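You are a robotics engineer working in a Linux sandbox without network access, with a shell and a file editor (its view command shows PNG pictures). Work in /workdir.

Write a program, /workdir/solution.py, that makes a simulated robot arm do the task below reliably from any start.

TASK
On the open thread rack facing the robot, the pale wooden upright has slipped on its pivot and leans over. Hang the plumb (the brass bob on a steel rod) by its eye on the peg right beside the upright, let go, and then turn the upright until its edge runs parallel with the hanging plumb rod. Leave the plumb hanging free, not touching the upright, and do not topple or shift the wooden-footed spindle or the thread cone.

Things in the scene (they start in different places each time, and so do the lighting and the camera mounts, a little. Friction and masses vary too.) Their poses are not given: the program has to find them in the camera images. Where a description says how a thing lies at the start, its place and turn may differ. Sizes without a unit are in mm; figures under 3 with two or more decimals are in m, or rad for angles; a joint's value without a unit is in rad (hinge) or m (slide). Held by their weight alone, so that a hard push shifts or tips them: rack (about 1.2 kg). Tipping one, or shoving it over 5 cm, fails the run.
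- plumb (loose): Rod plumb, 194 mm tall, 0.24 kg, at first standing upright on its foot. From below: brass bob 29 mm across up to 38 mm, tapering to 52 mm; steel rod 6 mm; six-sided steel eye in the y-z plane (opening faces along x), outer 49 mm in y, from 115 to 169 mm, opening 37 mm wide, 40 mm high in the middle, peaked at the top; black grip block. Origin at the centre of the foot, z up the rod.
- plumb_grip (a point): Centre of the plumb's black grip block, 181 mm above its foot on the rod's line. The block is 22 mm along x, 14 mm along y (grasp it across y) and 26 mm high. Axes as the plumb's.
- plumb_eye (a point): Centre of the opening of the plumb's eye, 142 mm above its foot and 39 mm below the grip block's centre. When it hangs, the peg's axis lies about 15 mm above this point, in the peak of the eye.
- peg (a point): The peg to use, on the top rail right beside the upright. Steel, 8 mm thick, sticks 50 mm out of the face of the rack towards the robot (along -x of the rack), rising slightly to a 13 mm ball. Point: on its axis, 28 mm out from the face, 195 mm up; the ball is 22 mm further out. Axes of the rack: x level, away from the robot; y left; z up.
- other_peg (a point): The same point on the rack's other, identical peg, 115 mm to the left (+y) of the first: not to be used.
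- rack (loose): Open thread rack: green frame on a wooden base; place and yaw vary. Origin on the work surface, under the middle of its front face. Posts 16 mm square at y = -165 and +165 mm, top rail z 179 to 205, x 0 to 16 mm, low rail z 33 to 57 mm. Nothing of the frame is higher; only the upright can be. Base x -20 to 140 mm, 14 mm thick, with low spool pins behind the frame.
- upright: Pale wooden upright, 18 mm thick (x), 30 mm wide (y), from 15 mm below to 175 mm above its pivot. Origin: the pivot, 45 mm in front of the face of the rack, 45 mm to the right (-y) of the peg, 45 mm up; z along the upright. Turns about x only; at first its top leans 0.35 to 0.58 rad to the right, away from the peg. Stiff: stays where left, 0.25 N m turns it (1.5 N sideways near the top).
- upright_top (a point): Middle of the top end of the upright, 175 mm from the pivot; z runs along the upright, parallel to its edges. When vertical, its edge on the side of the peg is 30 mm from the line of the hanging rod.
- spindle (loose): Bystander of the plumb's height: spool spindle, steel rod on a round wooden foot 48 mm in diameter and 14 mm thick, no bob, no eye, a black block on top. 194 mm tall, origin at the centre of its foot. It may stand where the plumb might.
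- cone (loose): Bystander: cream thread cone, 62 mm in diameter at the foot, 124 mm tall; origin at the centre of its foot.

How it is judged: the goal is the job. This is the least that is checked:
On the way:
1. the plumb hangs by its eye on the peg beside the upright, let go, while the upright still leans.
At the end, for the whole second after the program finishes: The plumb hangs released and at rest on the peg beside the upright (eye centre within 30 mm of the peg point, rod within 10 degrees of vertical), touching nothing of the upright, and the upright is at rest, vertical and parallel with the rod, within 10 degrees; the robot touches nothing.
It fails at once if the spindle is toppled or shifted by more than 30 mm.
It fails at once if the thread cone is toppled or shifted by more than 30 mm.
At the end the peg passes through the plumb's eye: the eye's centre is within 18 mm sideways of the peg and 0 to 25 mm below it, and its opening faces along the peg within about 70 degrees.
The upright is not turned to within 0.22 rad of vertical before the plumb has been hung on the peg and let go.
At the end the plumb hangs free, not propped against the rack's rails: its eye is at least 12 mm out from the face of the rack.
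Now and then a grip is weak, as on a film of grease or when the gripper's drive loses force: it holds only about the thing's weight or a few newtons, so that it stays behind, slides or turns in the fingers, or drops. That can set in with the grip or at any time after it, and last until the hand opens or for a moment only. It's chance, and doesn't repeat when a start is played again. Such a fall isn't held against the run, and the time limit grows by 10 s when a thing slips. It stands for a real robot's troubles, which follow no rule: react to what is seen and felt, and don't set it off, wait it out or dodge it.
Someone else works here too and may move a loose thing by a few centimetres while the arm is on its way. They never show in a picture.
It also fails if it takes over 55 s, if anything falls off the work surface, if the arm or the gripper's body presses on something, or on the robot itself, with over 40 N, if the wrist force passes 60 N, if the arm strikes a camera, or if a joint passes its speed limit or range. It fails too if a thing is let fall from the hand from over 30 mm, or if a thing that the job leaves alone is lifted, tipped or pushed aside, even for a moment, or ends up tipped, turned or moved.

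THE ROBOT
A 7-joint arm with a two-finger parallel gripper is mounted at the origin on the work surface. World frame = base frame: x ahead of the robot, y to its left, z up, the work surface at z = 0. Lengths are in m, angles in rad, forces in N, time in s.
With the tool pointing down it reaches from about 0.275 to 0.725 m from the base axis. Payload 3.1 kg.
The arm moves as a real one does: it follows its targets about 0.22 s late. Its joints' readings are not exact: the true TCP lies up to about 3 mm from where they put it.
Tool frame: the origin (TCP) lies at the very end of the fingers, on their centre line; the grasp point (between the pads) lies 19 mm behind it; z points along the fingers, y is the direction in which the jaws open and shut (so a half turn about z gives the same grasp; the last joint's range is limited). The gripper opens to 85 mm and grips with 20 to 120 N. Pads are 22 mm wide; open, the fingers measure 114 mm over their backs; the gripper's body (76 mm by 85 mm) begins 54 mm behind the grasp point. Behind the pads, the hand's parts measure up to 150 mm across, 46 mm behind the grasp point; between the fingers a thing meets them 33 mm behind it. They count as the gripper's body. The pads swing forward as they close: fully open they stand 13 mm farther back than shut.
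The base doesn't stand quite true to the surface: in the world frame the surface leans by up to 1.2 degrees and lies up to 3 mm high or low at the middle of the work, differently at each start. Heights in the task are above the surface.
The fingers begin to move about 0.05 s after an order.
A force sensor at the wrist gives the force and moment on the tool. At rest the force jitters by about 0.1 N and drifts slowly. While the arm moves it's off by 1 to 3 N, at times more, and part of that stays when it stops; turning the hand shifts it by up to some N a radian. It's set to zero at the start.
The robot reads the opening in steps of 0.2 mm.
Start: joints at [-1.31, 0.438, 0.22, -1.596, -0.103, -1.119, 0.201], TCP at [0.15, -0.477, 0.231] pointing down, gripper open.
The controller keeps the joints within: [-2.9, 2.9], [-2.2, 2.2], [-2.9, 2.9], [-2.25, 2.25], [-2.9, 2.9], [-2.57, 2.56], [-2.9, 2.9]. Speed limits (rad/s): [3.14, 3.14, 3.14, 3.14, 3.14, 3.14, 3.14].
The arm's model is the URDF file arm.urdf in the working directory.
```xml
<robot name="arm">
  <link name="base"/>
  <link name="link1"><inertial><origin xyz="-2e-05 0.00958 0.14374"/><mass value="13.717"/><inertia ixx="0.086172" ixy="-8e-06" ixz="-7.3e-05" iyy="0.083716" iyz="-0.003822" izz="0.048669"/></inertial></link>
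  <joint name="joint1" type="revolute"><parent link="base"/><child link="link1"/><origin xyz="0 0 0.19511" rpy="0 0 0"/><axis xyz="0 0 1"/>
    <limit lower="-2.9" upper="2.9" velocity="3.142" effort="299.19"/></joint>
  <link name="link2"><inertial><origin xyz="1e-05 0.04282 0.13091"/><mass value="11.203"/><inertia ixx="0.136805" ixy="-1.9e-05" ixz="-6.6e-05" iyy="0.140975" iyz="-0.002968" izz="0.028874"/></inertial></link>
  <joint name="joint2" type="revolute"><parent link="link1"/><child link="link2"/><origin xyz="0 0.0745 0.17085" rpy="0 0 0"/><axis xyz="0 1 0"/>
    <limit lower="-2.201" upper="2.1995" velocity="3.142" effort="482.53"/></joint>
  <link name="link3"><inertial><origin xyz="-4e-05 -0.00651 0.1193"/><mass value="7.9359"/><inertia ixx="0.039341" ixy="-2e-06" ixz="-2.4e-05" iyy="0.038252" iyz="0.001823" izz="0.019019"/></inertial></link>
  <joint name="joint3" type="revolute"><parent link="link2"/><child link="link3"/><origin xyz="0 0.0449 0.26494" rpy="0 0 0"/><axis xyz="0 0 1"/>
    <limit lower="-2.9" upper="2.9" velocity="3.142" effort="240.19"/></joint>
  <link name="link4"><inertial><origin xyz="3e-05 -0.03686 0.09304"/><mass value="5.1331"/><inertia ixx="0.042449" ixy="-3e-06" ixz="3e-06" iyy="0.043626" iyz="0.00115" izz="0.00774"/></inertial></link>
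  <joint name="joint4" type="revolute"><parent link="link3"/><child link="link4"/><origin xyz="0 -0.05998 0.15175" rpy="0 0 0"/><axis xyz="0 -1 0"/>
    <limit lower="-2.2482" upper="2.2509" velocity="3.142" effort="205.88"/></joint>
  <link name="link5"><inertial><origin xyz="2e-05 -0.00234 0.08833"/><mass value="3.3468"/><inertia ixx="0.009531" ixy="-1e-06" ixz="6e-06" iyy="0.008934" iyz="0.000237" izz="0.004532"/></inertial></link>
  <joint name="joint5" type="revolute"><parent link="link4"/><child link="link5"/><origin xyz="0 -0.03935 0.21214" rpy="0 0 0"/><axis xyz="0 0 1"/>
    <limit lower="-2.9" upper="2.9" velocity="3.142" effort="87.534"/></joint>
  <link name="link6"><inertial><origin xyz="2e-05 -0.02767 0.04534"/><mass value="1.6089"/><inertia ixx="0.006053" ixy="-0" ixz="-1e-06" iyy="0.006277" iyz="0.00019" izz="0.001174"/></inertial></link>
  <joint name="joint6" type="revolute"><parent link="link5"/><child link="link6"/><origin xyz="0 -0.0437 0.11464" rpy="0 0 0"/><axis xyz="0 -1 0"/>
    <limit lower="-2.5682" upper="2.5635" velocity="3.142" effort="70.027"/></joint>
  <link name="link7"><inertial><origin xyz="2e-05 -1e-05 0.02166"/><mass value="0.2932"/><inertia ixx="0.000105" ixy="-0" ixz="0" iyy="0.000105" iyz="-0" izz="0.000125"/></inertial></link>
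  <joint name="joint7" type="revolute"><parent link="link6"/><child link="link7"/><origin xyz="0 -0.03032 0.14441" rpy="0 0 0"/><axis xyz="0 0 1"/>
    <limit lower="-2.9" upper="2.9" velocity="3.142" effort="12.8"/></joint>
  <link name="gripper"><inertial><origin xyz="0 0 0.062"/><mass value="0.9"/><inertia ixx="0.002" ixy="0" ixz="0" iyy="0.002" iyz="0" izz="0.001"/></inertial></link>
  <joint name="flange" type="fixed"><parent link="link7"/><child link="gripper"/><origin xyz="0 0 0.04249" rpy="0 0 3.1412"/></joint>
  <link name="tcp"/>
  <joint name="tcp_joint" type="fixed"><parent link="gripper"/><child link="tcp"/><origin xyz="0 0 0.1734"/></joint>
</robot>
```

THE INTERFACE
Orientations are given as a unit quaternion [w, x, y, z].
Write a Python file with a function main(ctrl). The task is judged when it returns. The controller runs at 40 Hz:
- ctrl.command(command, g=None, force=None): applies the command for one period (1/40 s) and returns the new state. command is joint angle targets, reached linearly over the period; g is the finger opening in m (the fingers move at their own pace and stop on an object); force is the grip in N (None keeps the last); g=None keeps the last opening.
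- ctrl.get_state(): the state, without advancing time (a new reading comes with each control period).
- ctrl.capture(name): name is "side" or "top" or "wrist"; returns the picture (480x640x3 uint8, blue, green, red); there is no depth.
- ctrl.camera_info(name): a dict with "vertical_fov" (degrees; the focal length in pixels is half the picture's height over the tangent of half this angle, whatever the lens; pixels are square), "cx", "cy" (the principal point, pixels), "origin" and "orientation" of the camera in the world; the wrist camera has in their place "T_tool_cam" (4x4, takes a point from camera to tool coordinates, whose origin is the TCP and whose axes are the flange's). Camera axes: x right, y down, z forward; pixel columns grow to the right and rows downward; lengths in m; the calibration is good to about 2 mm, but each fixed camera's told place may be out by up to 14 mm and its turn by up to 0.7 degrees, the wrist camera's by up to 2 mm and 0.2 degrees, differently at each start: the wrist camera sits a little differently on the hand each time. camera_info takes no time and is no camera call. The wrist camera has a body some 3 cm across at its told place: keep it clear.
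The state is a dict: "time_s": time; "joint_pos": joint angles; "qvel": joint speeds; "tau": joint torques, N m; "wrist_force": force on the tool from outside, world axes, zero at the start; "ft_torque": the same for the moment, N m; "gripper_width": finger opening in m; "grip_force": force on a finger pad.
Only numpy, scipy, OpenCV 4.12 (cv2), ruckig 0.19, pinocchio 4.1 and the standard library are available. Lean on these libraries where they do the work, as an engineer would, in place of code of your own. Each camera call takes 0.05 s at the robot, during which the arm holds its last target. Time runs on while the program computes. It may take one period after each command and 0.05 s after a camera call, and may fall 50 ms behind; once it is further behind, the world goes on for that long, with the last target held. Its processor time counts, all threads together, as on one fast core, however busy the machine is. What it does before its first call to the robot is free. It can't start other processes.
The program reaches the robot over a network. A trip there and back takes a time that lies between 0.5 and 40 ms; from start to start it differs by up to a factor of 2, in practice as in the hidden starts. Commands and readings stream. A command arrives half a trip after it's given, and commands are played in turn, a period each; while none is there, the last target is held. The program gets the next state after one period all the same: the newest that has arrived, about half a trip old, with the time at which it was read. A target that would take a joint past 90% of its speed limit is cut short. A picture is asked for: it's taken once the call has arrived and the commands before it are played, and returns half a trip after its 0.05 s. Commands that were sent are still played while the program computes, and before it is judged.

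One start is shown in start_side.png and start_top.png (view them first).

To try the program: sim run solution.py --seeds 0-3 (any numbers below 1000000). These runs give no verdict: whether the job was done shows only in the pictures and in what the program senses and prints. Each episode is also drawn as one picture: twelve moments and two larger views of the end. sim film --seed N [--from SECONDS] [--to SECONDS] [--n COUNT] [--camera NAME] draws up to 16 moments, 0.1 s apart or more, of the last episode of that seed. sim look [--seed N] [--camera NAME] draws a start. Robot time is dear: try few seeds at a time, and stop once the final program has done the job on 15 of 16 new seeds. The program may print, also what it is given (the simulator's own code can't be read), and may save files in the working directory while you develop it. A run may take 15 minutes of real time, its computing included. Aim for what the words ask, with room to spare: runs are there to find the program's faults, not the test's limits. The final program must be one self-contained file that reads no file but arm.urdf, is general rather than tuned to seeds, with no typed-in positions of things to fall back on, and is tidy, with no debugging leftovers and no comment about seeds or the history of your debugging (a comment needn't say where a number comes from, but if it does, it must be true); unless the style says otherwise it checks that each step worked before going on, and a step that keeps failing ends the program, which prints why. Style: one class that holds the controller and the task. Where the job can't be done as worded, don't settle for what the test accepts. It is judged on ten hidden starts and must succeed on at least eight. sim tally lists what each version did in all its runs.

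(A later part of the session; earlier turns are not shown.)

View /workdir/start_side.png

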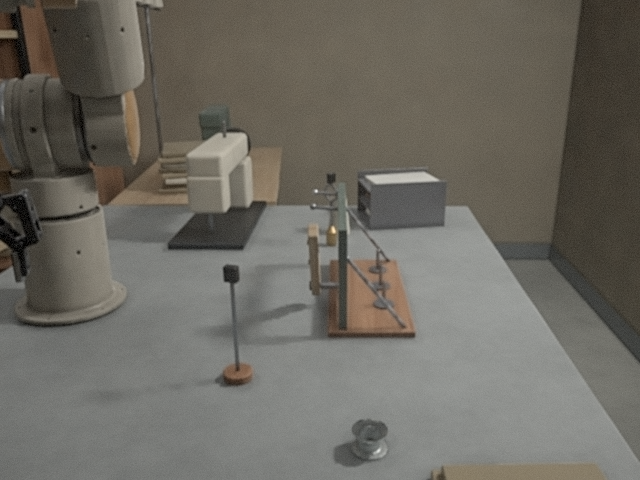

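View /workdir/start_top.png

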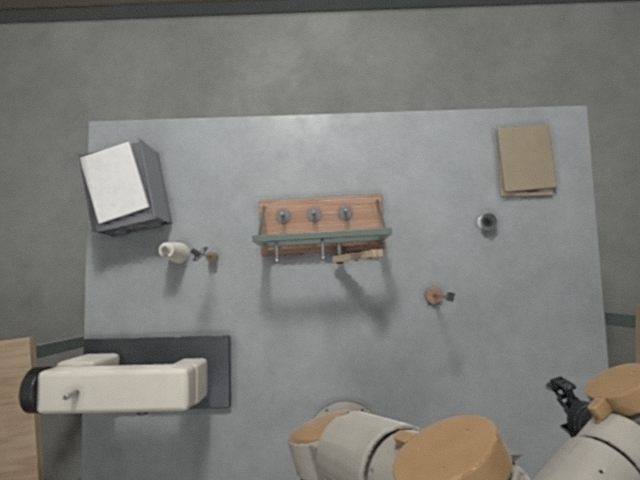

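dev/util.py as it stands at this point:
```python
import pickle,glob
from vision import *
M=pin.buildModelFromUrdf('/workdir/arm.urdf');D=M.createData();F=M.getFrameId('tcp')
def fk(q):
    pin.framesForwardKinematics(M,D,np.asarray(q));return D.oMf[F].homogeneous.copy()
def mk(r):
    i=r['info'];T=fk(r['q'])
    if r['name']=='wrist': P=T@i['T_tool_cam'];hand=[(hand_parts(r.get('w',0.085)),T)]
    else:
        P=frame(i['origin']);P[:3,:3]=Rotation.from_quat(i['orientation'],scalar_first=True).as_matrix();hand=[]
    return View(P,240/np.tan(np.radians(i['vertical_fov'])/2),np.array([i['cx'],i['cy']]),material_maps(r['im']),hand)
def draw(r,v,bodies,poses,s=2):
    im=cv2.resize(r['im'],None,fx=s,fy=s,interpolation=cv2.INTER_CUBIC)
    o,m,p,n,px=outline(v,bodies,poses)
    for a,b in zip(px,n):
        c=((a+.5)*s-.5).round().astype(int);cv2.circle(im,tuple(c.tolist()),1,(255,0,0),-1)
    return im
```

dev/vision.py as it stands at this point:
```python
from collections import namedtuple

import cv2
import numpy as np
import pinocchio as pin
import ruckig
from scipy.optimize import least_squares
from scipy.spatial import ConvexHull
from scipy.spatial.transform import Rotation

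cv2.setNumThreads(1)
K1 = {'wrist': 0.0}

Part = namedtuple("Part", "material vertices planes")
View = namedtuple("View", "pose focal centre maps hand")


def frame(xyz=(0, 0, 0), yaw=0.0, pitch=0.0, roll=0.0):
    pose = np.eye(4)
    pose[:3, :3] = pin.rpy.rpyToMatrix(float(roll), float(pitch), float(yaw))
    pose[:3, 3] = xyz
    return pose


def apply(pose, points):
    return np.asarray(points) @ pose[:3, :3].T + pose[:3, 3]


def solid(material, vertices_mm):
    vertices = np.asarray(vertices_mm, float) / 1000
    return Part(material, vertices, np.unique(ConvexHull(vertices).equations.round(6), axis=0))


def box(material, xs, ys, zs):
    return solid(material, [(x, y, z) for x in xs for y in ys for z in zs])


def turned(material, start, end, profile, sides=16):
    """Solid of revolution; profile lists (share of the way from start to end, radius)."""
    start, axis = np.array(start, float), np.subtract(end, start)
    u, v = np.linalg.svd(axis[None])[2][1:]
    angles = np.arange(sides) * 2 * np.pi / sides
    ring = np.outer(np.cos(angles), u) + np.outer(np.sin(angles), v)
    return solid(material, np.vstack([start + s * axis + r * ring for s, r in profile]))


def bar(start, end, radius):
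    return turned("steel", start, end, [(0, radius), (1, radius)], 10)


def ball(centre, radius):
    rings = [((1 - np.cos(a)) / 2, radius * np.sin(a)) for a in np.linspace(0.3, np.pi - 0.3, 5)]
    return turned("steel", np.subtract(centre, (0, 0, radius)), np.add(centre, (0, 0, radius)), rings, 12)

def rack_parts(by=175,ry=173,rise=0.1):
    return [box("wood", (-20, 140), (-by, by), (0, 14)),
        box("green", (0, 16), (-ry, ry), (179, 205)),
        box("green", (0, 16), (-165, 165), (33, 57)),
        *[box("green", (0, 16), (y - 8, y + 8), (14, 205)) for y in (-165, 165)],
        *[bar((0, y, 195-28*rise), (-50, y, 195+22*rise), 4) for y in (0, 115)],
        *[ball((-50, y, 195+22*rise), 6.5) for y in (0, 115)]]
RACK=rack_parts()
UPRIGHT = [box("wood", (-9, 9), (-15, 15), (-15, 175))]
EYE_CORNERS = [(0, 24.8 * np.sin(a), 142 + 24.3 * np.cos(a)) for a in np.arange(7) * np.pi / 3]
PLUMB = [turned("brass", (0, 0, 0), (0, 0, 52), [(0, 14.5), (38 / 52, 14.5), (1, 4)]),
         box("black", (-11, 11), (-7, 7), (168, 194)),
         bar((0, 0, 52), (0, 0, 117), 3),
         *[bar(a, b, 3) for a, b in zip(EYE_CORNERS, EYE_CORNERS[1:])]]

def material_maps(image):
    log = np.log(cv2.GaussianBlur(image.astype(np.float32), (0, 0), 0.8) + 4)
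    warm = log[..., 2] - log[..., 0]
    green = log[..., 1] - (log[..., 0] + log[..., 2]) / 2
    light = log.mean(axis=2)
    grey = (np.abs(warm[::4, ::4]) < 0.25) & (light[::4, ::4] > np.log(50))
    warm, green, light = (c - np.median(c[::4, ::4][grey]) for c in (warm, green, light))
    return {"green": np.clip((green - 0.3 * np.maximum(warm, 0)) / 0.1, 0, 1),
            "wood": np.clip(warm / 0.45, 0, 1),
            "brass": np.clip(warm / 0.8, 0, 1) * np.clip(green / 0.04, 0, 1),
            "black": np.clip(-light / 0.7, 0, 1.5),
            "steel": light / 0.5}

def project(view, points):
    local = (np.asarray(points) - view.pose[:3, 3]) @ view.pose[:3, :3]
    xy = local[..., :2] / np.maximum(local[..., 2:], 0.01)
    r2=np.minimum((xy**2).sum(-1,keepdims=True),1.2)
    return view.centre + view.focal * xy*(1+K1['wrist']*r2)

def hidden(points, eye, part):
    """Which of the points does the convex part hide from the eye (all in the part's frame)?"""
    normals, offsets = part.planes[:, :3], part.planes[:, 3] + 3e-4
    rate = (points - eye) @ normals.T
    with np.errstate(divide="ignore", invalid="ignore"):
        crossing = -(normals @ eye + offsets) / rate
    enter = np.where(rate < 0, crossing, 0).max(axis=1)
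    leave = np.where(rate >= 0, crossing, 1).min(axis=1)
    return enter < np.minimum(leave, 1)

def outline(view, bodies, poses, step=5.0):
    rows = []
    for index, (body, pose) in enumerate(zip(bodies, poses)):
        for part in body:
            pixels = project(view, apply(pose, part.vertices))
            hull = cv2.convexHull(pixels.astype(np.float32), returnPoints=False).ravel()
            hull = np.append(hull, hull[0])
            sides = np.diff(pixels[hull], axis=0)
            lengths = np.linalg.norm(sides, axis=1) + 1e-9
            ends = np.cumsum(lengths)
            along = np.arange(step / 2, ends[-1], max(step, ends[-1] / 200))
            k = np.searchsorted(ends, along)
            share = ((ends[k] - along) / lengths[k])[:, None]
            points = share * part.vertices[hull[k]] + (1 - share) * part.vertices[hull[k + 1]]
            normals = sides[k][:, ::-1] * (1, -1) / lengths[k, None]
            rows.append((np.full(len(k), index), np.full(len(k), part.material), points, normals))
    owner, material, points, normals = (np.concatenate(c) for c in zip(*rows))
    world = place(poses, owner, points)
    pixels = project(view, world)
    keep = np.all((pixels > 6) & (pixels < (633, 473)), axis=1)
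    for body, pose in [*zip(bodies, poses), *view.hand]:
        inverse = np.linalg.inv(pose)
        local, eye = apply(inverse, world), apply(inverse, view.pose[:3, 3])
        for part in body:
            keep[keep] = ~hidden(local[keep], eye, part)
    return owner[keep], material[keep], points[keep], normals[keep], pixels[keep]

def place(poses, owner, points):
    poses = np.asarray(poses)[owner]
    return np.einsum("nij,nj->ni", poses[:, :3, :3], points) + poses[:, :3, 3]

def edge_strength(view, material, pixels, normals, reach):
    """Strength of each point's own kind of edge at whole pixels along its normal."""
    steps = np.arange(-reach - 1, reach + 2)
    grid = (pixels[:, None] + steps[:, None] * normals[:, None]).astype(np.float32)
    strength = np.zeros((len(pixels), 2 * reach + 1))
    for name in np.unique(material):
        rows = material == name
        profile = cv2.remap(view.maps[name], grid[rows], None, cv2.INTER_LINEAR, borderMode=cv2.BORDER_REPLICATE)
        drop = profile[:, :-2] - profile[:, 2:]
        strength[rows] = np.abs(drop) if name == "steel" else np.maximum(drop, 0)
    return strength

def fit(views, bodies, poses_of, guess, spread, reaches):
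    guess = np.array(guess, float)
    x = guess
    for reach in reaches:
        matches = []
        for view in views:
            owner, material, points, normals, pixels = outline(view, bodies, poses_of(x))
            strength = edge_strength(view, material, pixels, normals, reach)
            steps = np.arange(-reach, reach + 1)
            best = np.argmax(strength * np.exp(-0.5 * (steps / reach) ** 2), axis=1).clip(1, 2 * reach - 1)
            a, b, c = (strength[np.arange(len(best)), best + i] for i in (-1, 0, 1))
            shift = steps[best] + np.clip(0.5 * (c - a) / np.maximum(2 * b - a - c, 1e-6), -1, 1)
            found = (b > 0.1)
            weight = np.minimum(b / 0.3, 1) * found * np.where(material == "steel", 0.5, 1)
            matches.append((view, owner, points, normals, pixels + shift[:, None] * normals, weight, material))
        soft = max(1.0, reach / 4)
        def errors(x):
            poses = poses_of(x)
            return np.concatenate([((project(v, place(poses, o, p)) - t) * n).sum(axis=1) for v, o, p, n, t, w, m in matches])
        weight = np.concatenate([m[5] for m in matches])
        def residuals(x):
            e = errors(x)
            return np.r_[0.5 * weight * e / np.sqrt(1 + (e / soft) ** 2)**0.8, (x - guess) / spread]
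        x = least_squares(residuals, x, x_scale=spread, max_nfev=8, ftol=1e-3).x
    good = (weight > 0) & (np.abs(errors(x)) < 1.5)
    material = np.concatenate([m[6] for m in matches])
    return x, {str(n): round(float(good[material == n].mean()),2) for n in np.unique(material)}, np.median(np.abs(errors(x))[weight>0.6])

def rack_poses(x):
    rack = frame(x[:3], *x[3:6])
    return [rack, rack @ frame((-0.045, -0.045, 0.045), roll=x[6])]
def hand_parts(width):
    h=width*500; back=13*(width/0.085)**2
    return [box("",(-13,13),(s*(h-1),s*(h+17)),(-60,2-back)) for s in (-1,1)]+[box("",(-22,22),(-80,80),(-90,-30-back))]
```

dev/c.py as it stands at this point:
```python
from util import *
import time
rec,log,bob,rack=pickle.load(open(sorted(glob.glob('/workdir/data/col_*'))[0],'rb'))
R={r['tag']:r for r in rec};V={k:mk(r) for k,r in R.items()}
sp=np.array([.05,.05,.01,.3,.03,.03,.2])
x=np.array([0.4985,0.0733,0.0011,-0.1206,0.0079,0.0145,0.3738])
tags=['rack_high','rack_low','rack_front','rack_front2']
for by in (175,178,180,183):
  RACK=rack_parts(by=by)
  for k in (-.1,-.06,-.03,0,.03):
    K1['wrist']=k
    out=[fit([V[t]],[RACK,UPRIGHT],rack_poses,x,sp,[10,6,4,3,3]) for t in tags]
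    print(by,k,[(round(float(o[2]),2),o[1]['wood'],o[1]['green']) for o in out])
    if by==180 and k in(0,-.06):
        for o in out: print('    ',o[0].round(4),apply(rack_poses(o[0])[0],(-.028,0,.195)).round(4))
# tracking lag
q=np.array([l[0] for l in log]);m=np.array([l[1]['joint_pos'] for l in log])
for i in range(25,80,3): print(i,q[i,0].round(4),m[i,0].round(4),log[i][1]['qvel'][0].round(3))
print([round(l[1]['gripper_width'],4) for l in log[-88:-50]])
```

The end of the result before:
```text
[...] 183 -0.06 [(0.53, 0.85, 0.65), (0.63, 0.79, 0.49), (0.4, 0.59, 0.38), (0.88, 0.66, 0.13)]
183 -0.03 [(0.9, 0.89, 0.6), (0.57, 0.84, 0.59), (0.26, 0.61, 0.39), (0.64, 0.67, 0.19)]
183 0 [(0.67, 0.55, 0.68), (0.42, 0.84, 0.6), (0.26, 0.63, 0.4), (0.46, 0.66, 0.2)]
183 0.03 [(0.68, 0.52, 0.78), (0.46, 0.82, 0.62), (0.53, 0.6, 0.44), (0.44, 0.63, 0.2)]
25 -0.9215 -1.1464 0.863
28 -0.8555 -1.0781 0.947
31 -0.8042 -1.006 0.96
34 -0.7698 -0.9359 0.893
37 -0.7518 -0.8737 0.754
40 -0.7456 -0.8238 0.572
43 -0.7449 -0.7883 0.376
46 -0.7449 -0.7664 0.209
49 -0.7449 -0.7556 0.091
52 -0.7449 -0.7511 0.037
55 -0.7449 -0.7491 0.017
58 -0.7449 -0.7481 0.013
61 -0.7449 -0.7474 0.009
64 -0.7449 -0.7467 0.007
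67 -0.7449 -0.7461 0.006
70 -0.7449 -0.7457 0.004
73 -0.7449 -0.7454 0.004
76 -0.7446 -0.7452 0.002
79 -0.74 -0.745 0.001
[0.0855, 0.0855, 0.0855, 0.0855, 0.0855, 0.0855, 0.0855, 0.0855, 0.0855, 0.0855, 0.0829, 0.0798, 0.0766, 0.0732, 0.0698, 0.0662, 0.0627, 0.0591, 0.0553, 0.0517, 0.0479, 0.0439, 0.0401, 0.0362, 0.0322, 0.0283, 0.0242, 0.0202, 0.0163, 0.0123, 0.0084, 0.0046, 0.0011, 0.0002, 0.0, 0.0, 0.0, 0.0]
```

```bash
cd /workdir/dev; cat > d.py <<'E'
from util import *
rec,log,bob,rack=pickle.load(open(sorted(glob.glob('/workdir/data/col_*'))[0],'rb'))
R={r['tag']:r for r in rec}
def line(im,p0,p1,w=4):
    g=cv2.GaussianBlur(im.astype(np.float32),(0,0),1.0);pts=[]
    for x in range(p0[0],p1[0],3):
        y=int(round(p0[1]+(p1[1]-p0[1])*(x-p0[0])/(p1[0]-p0[0])))
        d=np.linalg.norm(g[y-w+1:y+w+2,x]-g[y-w-1:y+w,x],axis=1);k=d[1:-1].argmax()+1
        pts.append((x,y-w+k+.5*(d[k+1]-d[k-1])/(2*d[k]-d[k-1]-d[k+1]+1e-6)))
    return np.array(pts)
def k1(pts,i):
    f=240/np.tan(np.radians(i['vertical_fov'])/2);xy=(pts-[i['cx'],i['cy']])/f
    def r(p):
        u=xy*(1-p[0]*(xy**2).sum(1,keepdims=True));return (u[:,1]-p[1]-p[2]*u[:,0])*f
    s=least_squares(r,[0,xy[:,1].mean(),0],loss='cauchy',f_scale=.4);return s.x[0],np.median(abs(s.fun))
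for t,a,b in [('rack_high',(2,51),(555,119)),('rack_high',(2,80),(550,145)),('rack_low',(2,24),(638,105)),('rack_low',(2,68),(638,145)),('rack_front',(175,336),(620,185))]:
    print(t,k1(line(R[t]['im'],a,b),R[t]['info']))
print('top',k1(line(R['t']['im'],(80,105),(572,117)),R['t']['info']))
v=mk(R['rack_low']);v2=mk(R['rack_front2'])
cv2.imwrite('../data/m.png',np.vstack([np.hstack([v.maps[k]*200 for k in('green','wood')]) for v in (v,v2)]))
im=R['rack_low']['im'];print(im[70:115:2,330].tolist())
E
python3 d.py
```

View /workdir/data/m.png

```text
rack_high (np.float64(0.01383777976772123), np.float64(0.4582470844851514))
rack_high (np.float64(0.009181191652897502), np.float64(0.29302514526817897))
rack_low (np.float64(-0.002278229112125825), np.float64(0.11534098001279944))
rack_low (np.float64(0.00134448405588708), np.float64(0.3735438298848588))
rack_front (np.float64(-0.005546638731766214), np.float64(0.098411325258289))
top (np.float64(-0.0016376301102338283), np.float64(0.09209220345760598))
[[127, 138, 128], [128, 139, 128], [128, 139, 129], [126, 137, 126], [127, 138, 127], [125, 136, 126], [125, 137, 126], [127, 138, 128], [126, 138, 127], [125, 136, 125], [128, 139, 128], [125, 136, 125], [125, 136, 126], [125, 136, 126], [125, 136, 125], [127, 138, 128], [125, 136, 126], [127, 138, 127], [120, 131, 121], [110, 119, 114], [129, 137, 139], [143, 150, 157], [149, 154, 163]]
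[ WARN:0@0.442] global loadsave.cpp:1063 imwrite_ Unsupported depth image for selected encoder is fallbacked to CV_8U.
```

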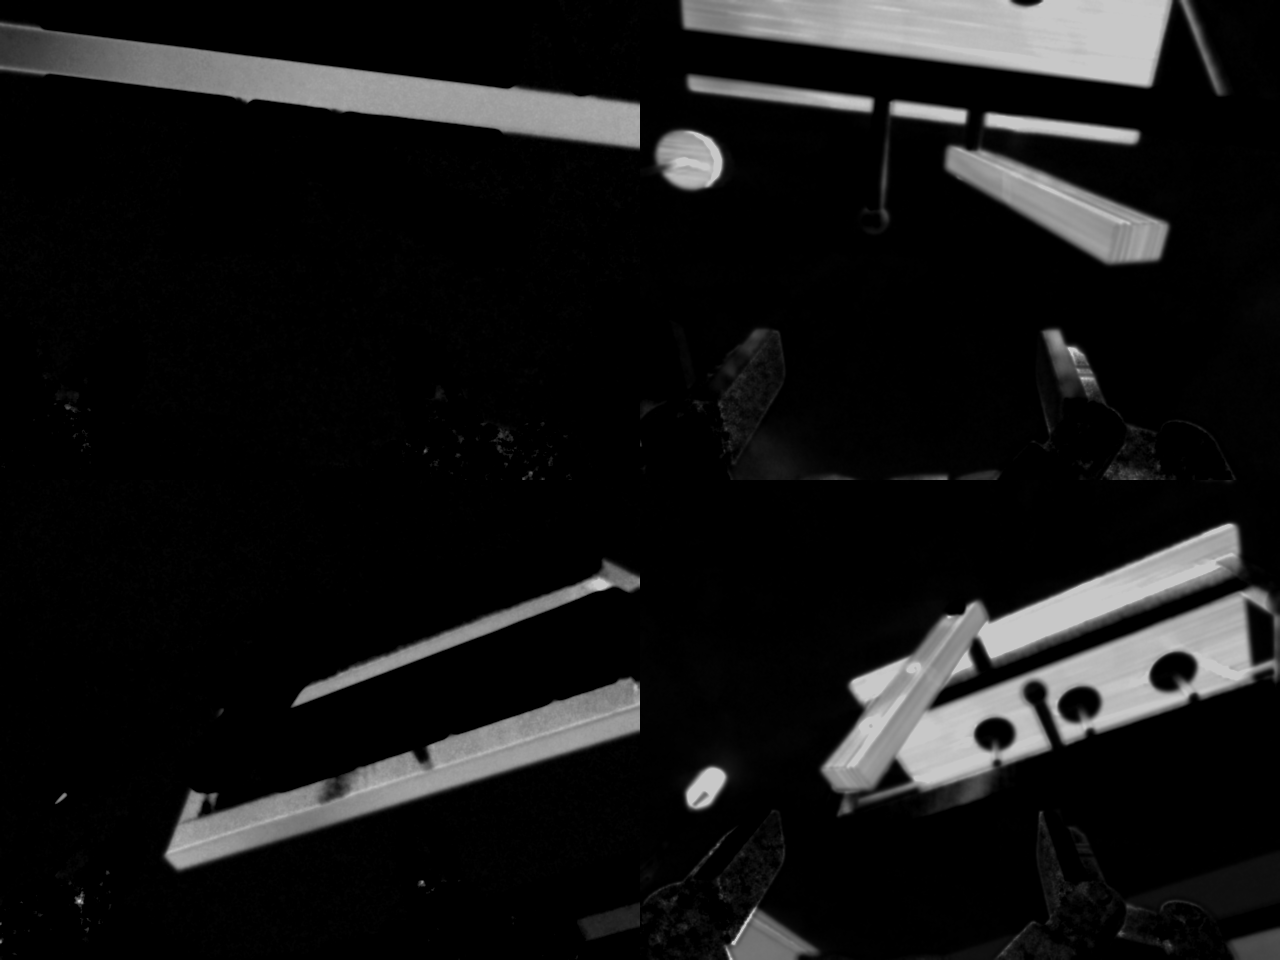

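```bash
cd /workdir/dev; python3 - <<'E'
s=open('vision.py').read()
s=s.replace('''    log = np.log(cv2.GaussianBlur(image.astype(np.float32), (0, 0), 0.8) + 4)''','''    smooth = cv2.GaussianBlur(image.astype(np.float32), (0, 0), 0.8)
    log = np.log(smooth + 4)''')
s=s.replace('''"steel": light / 0.5}''','''"steel": smooth / 100}''')
s=s.replace('''np.abs(drop) if name == "steel"''','''np.linalg.norm(drop, axis=2) if name == "steel"''')
s=s.replace('''edge_strength(view, material, pixels, normals, reach)
            steps''','''edge_strength(view, material if reach>4 else np.full(len(material),"steel"), pixels, normals, reach)
            steps''')
open('vision.py','w').write(s)
s=open('c.py').read()
s=s.replace("(-.1,-.06,-.03,0,.03)","(0,)").replace("(175,178,180,183)","(175,178,180,183,185)").replace("by==180 and","")
s=s[:s.index('# track')]
s+='''
RACK=rack_parts(by=180)
ims=[draw(R[k],V[k],[RACK,UPRIGHT],rack_poses(fit([V[k]],[RACK,UPRIGHT],rack_poses,x,sp,[10,6,4,3,3])[0]),1.5) for k in tags]
cv2.imwrite('/workdir/data/m.png',np.vstack([np.hstack(ims[:2]),np.hstack(ims[2:])]))
'''
open('c.py','w').write(s)
E
python3 c.py
```

View /workdir/data/m.png

```text
175 0 [(0.58, 0.71, 0.79), (0.47, 0.53, 0.89), (0.44, 0.68, 0.91), (0.59, 0.68, 0.89)]
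     [ 0.4947  0.0695 -0.0067 -0.1123  0.0186 -0.0119  0.3998] [0.4708 0.0745 0.1888]
     [ 0.5002  0.0744 -0.002  -0.1167 -0.0018  0.0243  0.3893] [0.4715 0.073  0.1929]
     [ 0.5016  0.0709 -0.0018 -0.1207  0.0067  0.0111  0.4102] [0.4749 0.0719 0.1934]
     [ 0.5025  0.0712 -0.003  -0.1179  0.0099  0.0156  0.4151] [0.4762 0.0713 0.1922]
178 0 [(0.67, 0.64, 0.82), (0.53, 0.57, 0.88), (0.43, 0.76, 0.92), (0.63, 0.73, 0.9)]
     [ 0.4958  0.0718 -0.0064 -0.1123  0.0147  0.0037  0.3905] [0.4707 0.0739 0.189 ]
     [ 0.4995  0.0725 -0.0027 -0.1161  0.0006  0.0089  0.3958] [0.4716 0.074  0.1923]
     [ 0.5017  0.0711 -0.0018 -0.1192  0.0064  0.0138  0.4087] [0.4748 0.0716 0.1934]
     [ 0.5021  0.0709 -0.0018 -0.1184  0.0056  0.0133  0.4085] [0.4751 0.0715 0.1934]
180 0 [(0.81, 0.6, 0.79), (0.46, 0.66, 0.89), (0.43, 0.83, 0.92), (0.59, 0.75, 0.88)]
     [ 0.4987  0.0744 -0.0028 -0.115   0.004   0.0173  0.3942] [0.4713 0.0742 0.1923]
     [ 0.5006  0.0738 -0.0024 -0.118  -0.0038  0.0208  0.3897] [0.4715 0.0732 0.1924]
     [ 0.5018  0.0712 -0.0021 -0.1183  0.0066  0.0157  0.4094] [0.475  0.0713 0.1931]
     [ 0.5026  0.0717 -0.0034 -0.1208  0.0112  0.0116  0.4245] [0.4767 0.0726 0.1919]
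183 0 [(0.71, 0.59, 0.81), (0.37, 0.63, 0.9), (0.42, 0.75, 0.92), (0.48, 0.78, 0.84)]
     [ 0.4962  0.0751 -0.0095 -0.1122  0.0135  0.0172  0.394 ] [0.4707 0.0746 0.1858]
     [ 0.5011  0.0761 -0.0017 -0.1181 -0.0053  0.0338  0.3892] [0.4715 0.073  0.1931]
     [ 0.5018  0.071  -0.0019 -0.1202  0.0064  0.0121  0.4104] [0.4749 0.0718 0.1933]
     [ 0.5033  0.0697 -0.006  -0.1176  0.0186  0.0167  0.4219] [0.4787 0.0693 0.1894]
185 0 [(0.67, 0.59, 0.82), (0.38, 0.61, 0.89), (0.42, 0.74, 0.92), (0.4, 0.72, 0.84)]
     [ 0.4965  0.0763 -0.0115 -0.1124  0.0126  0.0214  0.3871] [0.4706 0.075  0.1838]
     [ 0.5014  0.0775 -0.0019 -0.1179 -0.0056  0.0407  0.3877] [0.4715 0.0731 0.1928]
     [ 0.5019  0.0711 -0.002  -0.1187  0.0062  0.0147  0.4095] [0.4749 0.0715 0.1931]
     [ 0.5042  0.069  -0.0103 -0.1217  0.0338  0.0138  0.4458] [0.4826 0.0689 0.1855]
```

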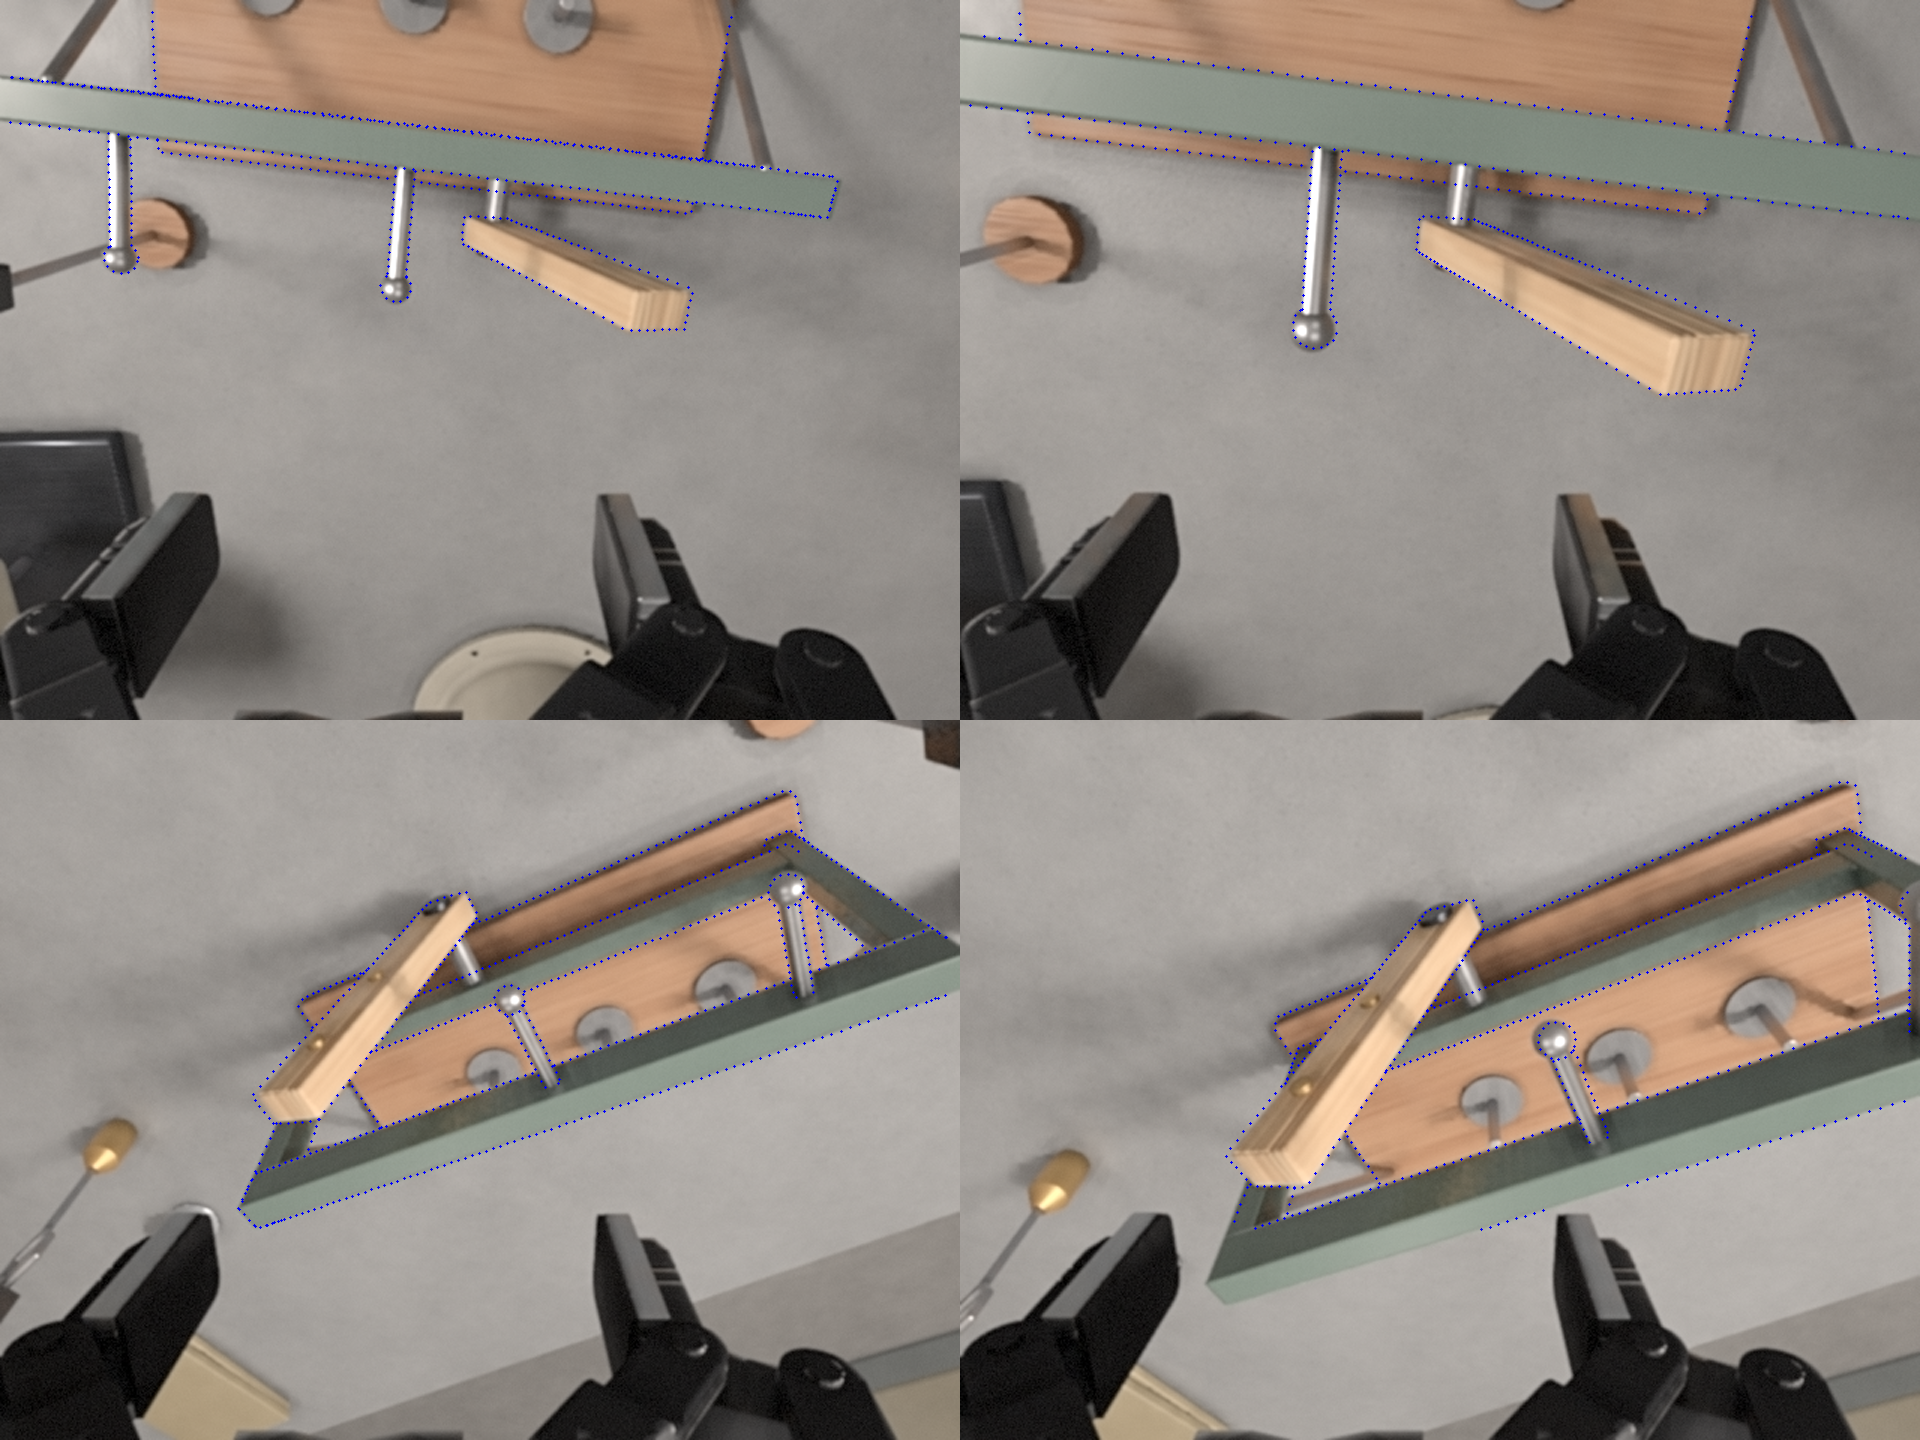

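```bash
cd /workdir/dev; cat > e.py <<'E'
from util import *
import time
rec,log,bob,rack=pickle.load(open(sorted(glob.glob('/workdir/data/col_*'))[0],'rb'))
for l in log[150:400:5]: print(round(l[1]['time_s'],2),fk(l[1]['joint_pos'])[:3,3].round(3),l[1]['wrist_force'].round(2),l[1]['ft_torque'].round(3))
R={r['tag']:r for r in rec};V={k:mk(r) for k,r in R.items()}
pp=lambda x:[frame(x[:3],*x[3:6])]
ims=[]
for k in ('p0','p1','p2','p3'):
    x,s,e=fit([V[k]],[PLUMB],pp,[.478,-.31,0,0,0,0],np.array([.03,.03,.004,.5,.015,.015]),[30,20,12,8,5,3,3]);print(x.round(4),s,e,apply(pp(x)[0],(0,0,.181)).round(4))
    c=project(V[k],apply(pp(x)[0],(0,0,.11)));u,v=(c*4).astype(int);v=max(v,400)
    ims.append(draw(R[k],V[k],[PLUMB],pp(x),4)[v-400:v+400,u-230:u+230])
cv2.imwrite('../data/m.png',np.hstack(ims))
E
python3 e.py
```

View /workdir/data/m.png

```text
3.92 [0.43  0.055 0.33 ] [-0.45  1.    0.5 ] [-0.004  0.019 -0.003]
4.04 [0.43  0.055 0.33 ] [-0.05  0.71  0.31] [-0.005  0.022 -0.004]
4.17 [0.43  0.055 0.33 ] [-0.49  0.71  0.4 ] [-0.002  0.022  0.002]
4.38 [0.43  0.056 0.33 ] [-0.15  0.82  0.57] [-0.016  0.023 -0.003]
4.5 [0.43  0.056 0.33 ] [-0.4   1.38  1.04] [-0.009  0.021 -0.001]
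4.62 [0.431 0.056 0.326] [-0.4   0.41  1.19] [-0.013  0.02  -0.006]
4.75 [0.431 0.056 0.313] [0.25 0.95 0.85] [ 0.008  0.021 -0.009]
4.88 [0.429 0.057 0.289] [0.66 0.67 0.64] [ 0.001  0.02  -0.004]
5.0 [0.426 0.056 0.265] [-1.07  0.63 -2.77] [-0.001  0.025 -0.009]
5.12 [0.422 0.056 0.248] [-0.49  0.06 -1.16] [-0.003  0.031 -0.007]
5.25 [0.421 0.056 0.24 ] [-0.28  1.09 -0.07] [-0.004  0.031 -0.004]
5.38 [0.421 0.056 0.237] [-0.76  1.4   0.04] [-0.013  0.022 -0.012]
5.5 [0.42  0.056 0.236] [-0.93  0.94  0.21] [-0.011  0.028 -0.002]
5.62 [0.42  0.056 0.236] [-0.57  1.03  0.4 ] [-0.005  0.014 -0.001]
5.75 [0.42  0.056 0.235] [-0.42  0.72  0.39] [-0.003  0.025 -0.009]
5.88 [0.42  0.056 0.235] [-0.46  0.83  0.54] [-0.011  0.021 -0.007]
6.08 [0.42  0.056 0.235] [-0.48  0.93  0.59] [-0.012  0.024 -0.005]
6.2 [0.42  0.056 0.235] [-0.33  1.05  0.43] [-0.016  0.017 -0.002]
6.33 [0.418 0.055 0.235] [-0.54  1.02 -0.75] [-0.003  0.045 -0.004]
6.45 [0.419 0.056 0.246] [ 0.33  1.   -0.01] [ 0.006 -0.006 -0.006]
6.58 [0.421 0.056 0.268] [ 0.49  0.75 -1.59] [ 0.001  0.008 -0.002]
6.7 [0.422 0.056 0.293] [ 0.46  1.67 -0.75] [-0.002  0.016 -0.001]
6.83 [0.422 0.056 0.313] [0.79 1.16 1.44] [-0.007  0.009 -0.008]
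6.95 [0.42  0.056 0.323] [-0.3   1.07  0.66] [-0.004  0.02  -0.009]
7.08 [0.42  0.056 0.327] [-0.36  0.78 -0.09] [ 0.002  0.015 -0.004]
7.2 [0.42  0.056 0.328] [-0.64  0.88  0.29] [-0.007  0.016 -0.016]
7.33 [0.42  0.056 0.329] [-0.89  0.98  0.14] [-0.009  0.021 -0.005]
7.45 [0.42  0.056 0.33 ] [-0.59  1.11  0.03] [-0.007  0.012 -0.01 ]
7.58 [0.42  0.056 0.33 ] [-0.59  1.12  0.06] [-0.003  0.017 -0.015]
7.7 [0.42  0.056 0.33 ] [-0.64  1.21 -0.1 ] [-0.006  0.013 -0.006]
7.83 [0.42  0.056 0.33 ] [-0.75  1.13 -0.1 ] [-0.003  0.013 -0.008]
7.95 [0.42  0.056 0.33 ] [-0.93  0.54 -0.03] [-0.01   0.021 -0.008]
8.07 [0.42  0.056 0.331] [-1.04  1.27  1.22] [-0.022  0.035 -0.009]
8.2 [0.421 0.056 0.331] [-0.27  0.7   0.28] [ 0.009  0.025 -0.007]
8.32 [0.421 0.055 0.331] [-0.75  1.15  0.02] [0.011 0.039 0.   ]
8.45 [0.422 0.054 0.33 ] [ 0.39 -0.2  -0.47] [ 0.02   0.056 -0.002]
8.57 [0.423 0.053 0.33 ] [-0.77  0.27 -1.37] [0.046 0.074 0.006]
8.7 [0.424 0.053 0.33 ] [-0.97  1.01 -0.5 ] [0.057 0.095 0.012]
8.82 [0.425 0.053 0.33 ] [-2.5   0.25 -0.16] [0.075 0.121 0.018]
8.95 [0.427 0.053 0.331] [-3.35  0.56 -0.71] [0.088 0.144 0.026]
9.07 [0.428 0.054 0.331] [-2.58 -0.15 -0.32] [0.099 0.16  0.036]
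9.2 [0.429 0.055 0.332] [-1.45  0.79 -1.64] [0.105 0.178 0.031]
9.32 [0.429 0.056 0.332] [-1.75  0.24 -0.08] [0.121 0.195 0.034]
9.45 [0.43  0.056 0.332] [-2.02 -0.13  0.13] [0.125 0.192 0.03 ]
9.57 [0.43  0.056 0.332] [-2.13 -0.57 -0.2 ] [0.12  0.193 0.028]
9.7 [0.43  0.056 0.331] [-1.93 -0.17  0.18] [0.115 0.189 0.037]
9.82 [0.43  0.056 0.331] [-2.11 -0.02  0.02] [0.118 0.192 0.033]
9.95 [0.43  0.056 0.33 ] [-2.23  0.06 -0.26] [0.115 0.199 0.028]
10.07 [0.43  0.056 0.33 ] [-2.22 -0.07 -0.2 ] [0.113 0.203 0.033]
10.28 [0.43  0.056 0.33 ] [-2.09 -0.1  -0.37] [0.104 0.201 0.03 ]
[ 0.4776 -0.3208 -0.0006  0.0135 -0.0015  0.0095] {'black': 0.6, 'brass': 0.62, 'steel': 0.55} 0.664985062644074 [ 0.4774 -0.3225  0.1804]
[ 0.4774 -0.3203 -0.0017  0.0019 -0.0011  0.0111] {'black': 0.51, 'brass': 0.52, 'steel': 0.41} 0.7455620059746002 [ 0.4772 -0.3223  0.1793]
[ 0.4781 -0.3232 -0.0026  0.1456  0.0084  0.0009] {'black': 0.44, 'brass': 0.52, 'steel': 0.34} 1.0356023675599606 [ 0.4796 -0.3232  0.1784]
[ 0.4758 -0.3257 -0.006   0.0809  0.0075  0.0042] {'black': 0.51, 'brass': 0.58, 'steel': 0.33} 1.0387992941590192 [ 0.4772 -0.3263  0.175 ]
```

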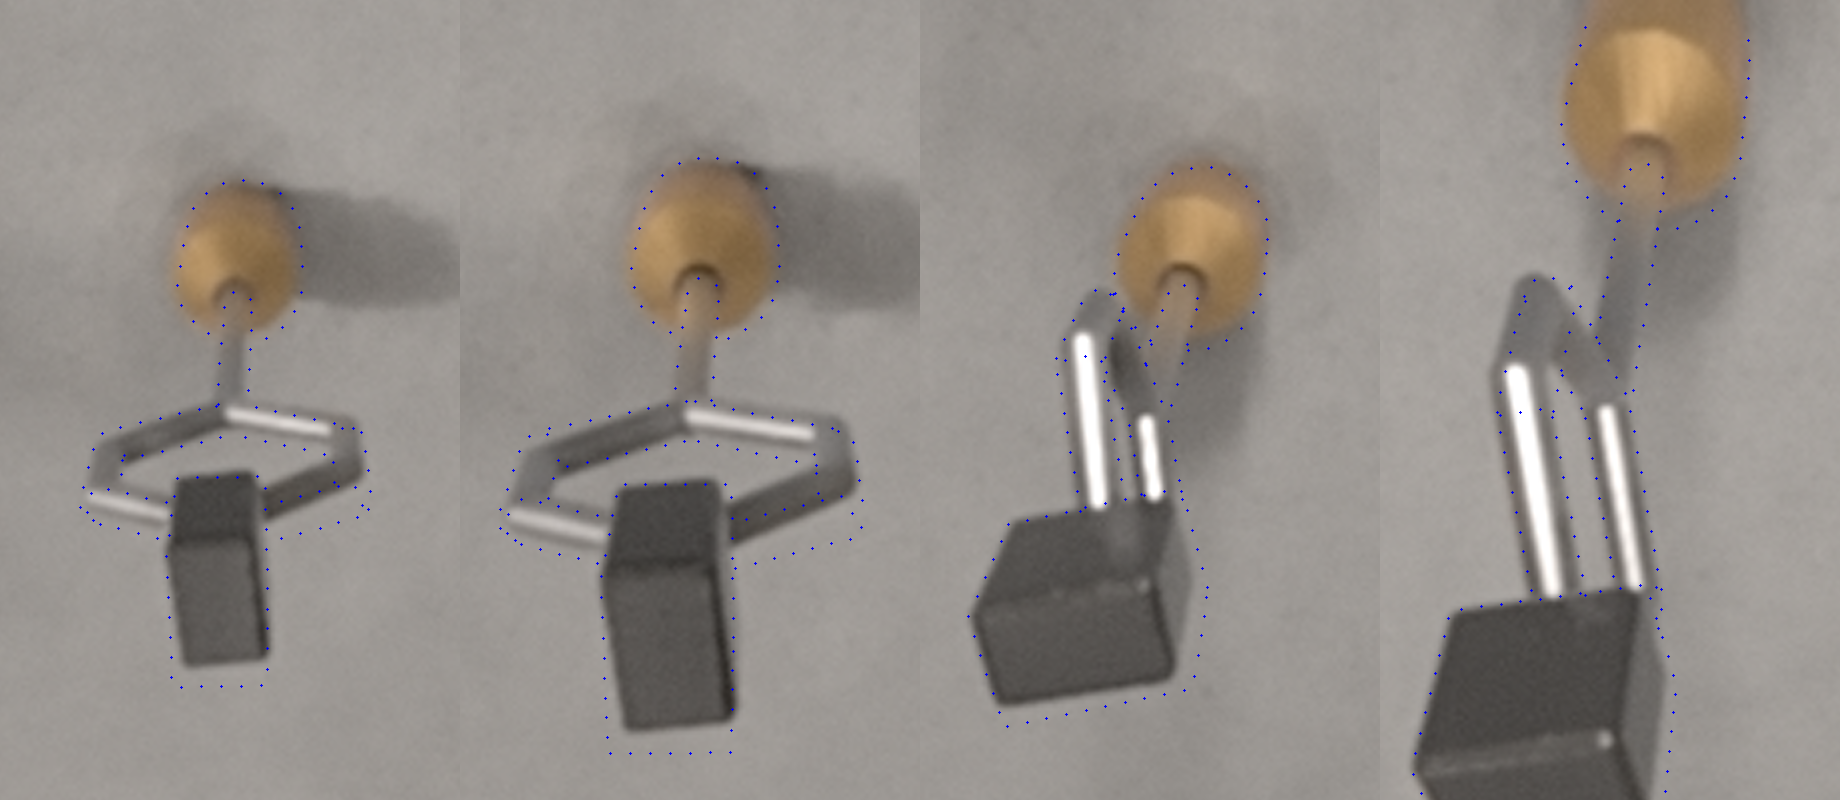

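```bash
cd /workdir/dev; python3 - <<'E'
s=open('vision.py').read()
s=s.replace('''"steel": smooth / 100}''','''"steel": np.maximum(-light / 0.5,-0.2), "any": smooth / 100}''')
s=s.replace('''if name == "steel" else''','''if name == "any" else''')
s=s.replace('''np.full(len(material),"steel")''','''np.where(np.isin(material,("green","wood")),"any",material)''')
s=s.replace('''np.clip(warm / 0.8, 0, 1) * np.clip(green / 0.04, 0, 1)''','''np.clip(warm / 0.5, 0, 1)''')
s=s.replace('''box("black", (-11, 11), (-7, 7), (168, 194))''','''solid("black", [np.multiply(s,np.subtract((11,7,13),1.5*(1-e)))+(0,0,181) for s in np.ndindex(2,2,2) for s in [np.array(s)*2-1] for e in np.eye(3)])''')
s=s.replace('np.clip(-light / 0.7, 0, 1.5)','np.clip(-light / 0.6, 0, 1)')
open('vision.py','w').write(s)
s=open('e.py').read()
s=s.replace("for l in log[150","#")
s=s.replace("np.array([.03,.03,.004,.5,.015,.015])","np.array([.03,.03,.01,.5,.015,.015])").replace("[30,20,12,8,5,3,3]","[30,20,12,8,8,5,5,3,3]")
open('e.py','w').write(s)
E
python3 e.py
```

View /workdir/data/m.png

```text
[ 4.738e-01 -3.195e-01 -1.120e-02  8.780e-02 -3.000e-04  1.390e-02] {'black': 0.81, 'brass': 0.71, 'steel': 0.63} 0.597114955058612 [ 0.474  -0.322   0.1697]
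[ 0.4747 -0.3192 -0.0107  0.088  -0.0039  0.0141] {'black': 0.8, 'brass': 0.75, 'steel': 0.57} 0.7727127095275457 [ 0.4743 -0.3218  0.1703]
[ 0.4774 -0.3238 -0.0094  0.1073 -0.0012  0.0107] {'black': 1.0, 'brass': 0.68, 'steel': 0.55} 0.2992535813665855 [ 0.4774 -0.3258  0.1716]
[ 0.4758 -0.3249 -0.0075  0.083   0.0019  0.0097] {'black': 0.98, 'brass': 0.61, 'steel': 0.66} 0.25093703555195646 [ 0.4763 -0.3266  0.1735]
```

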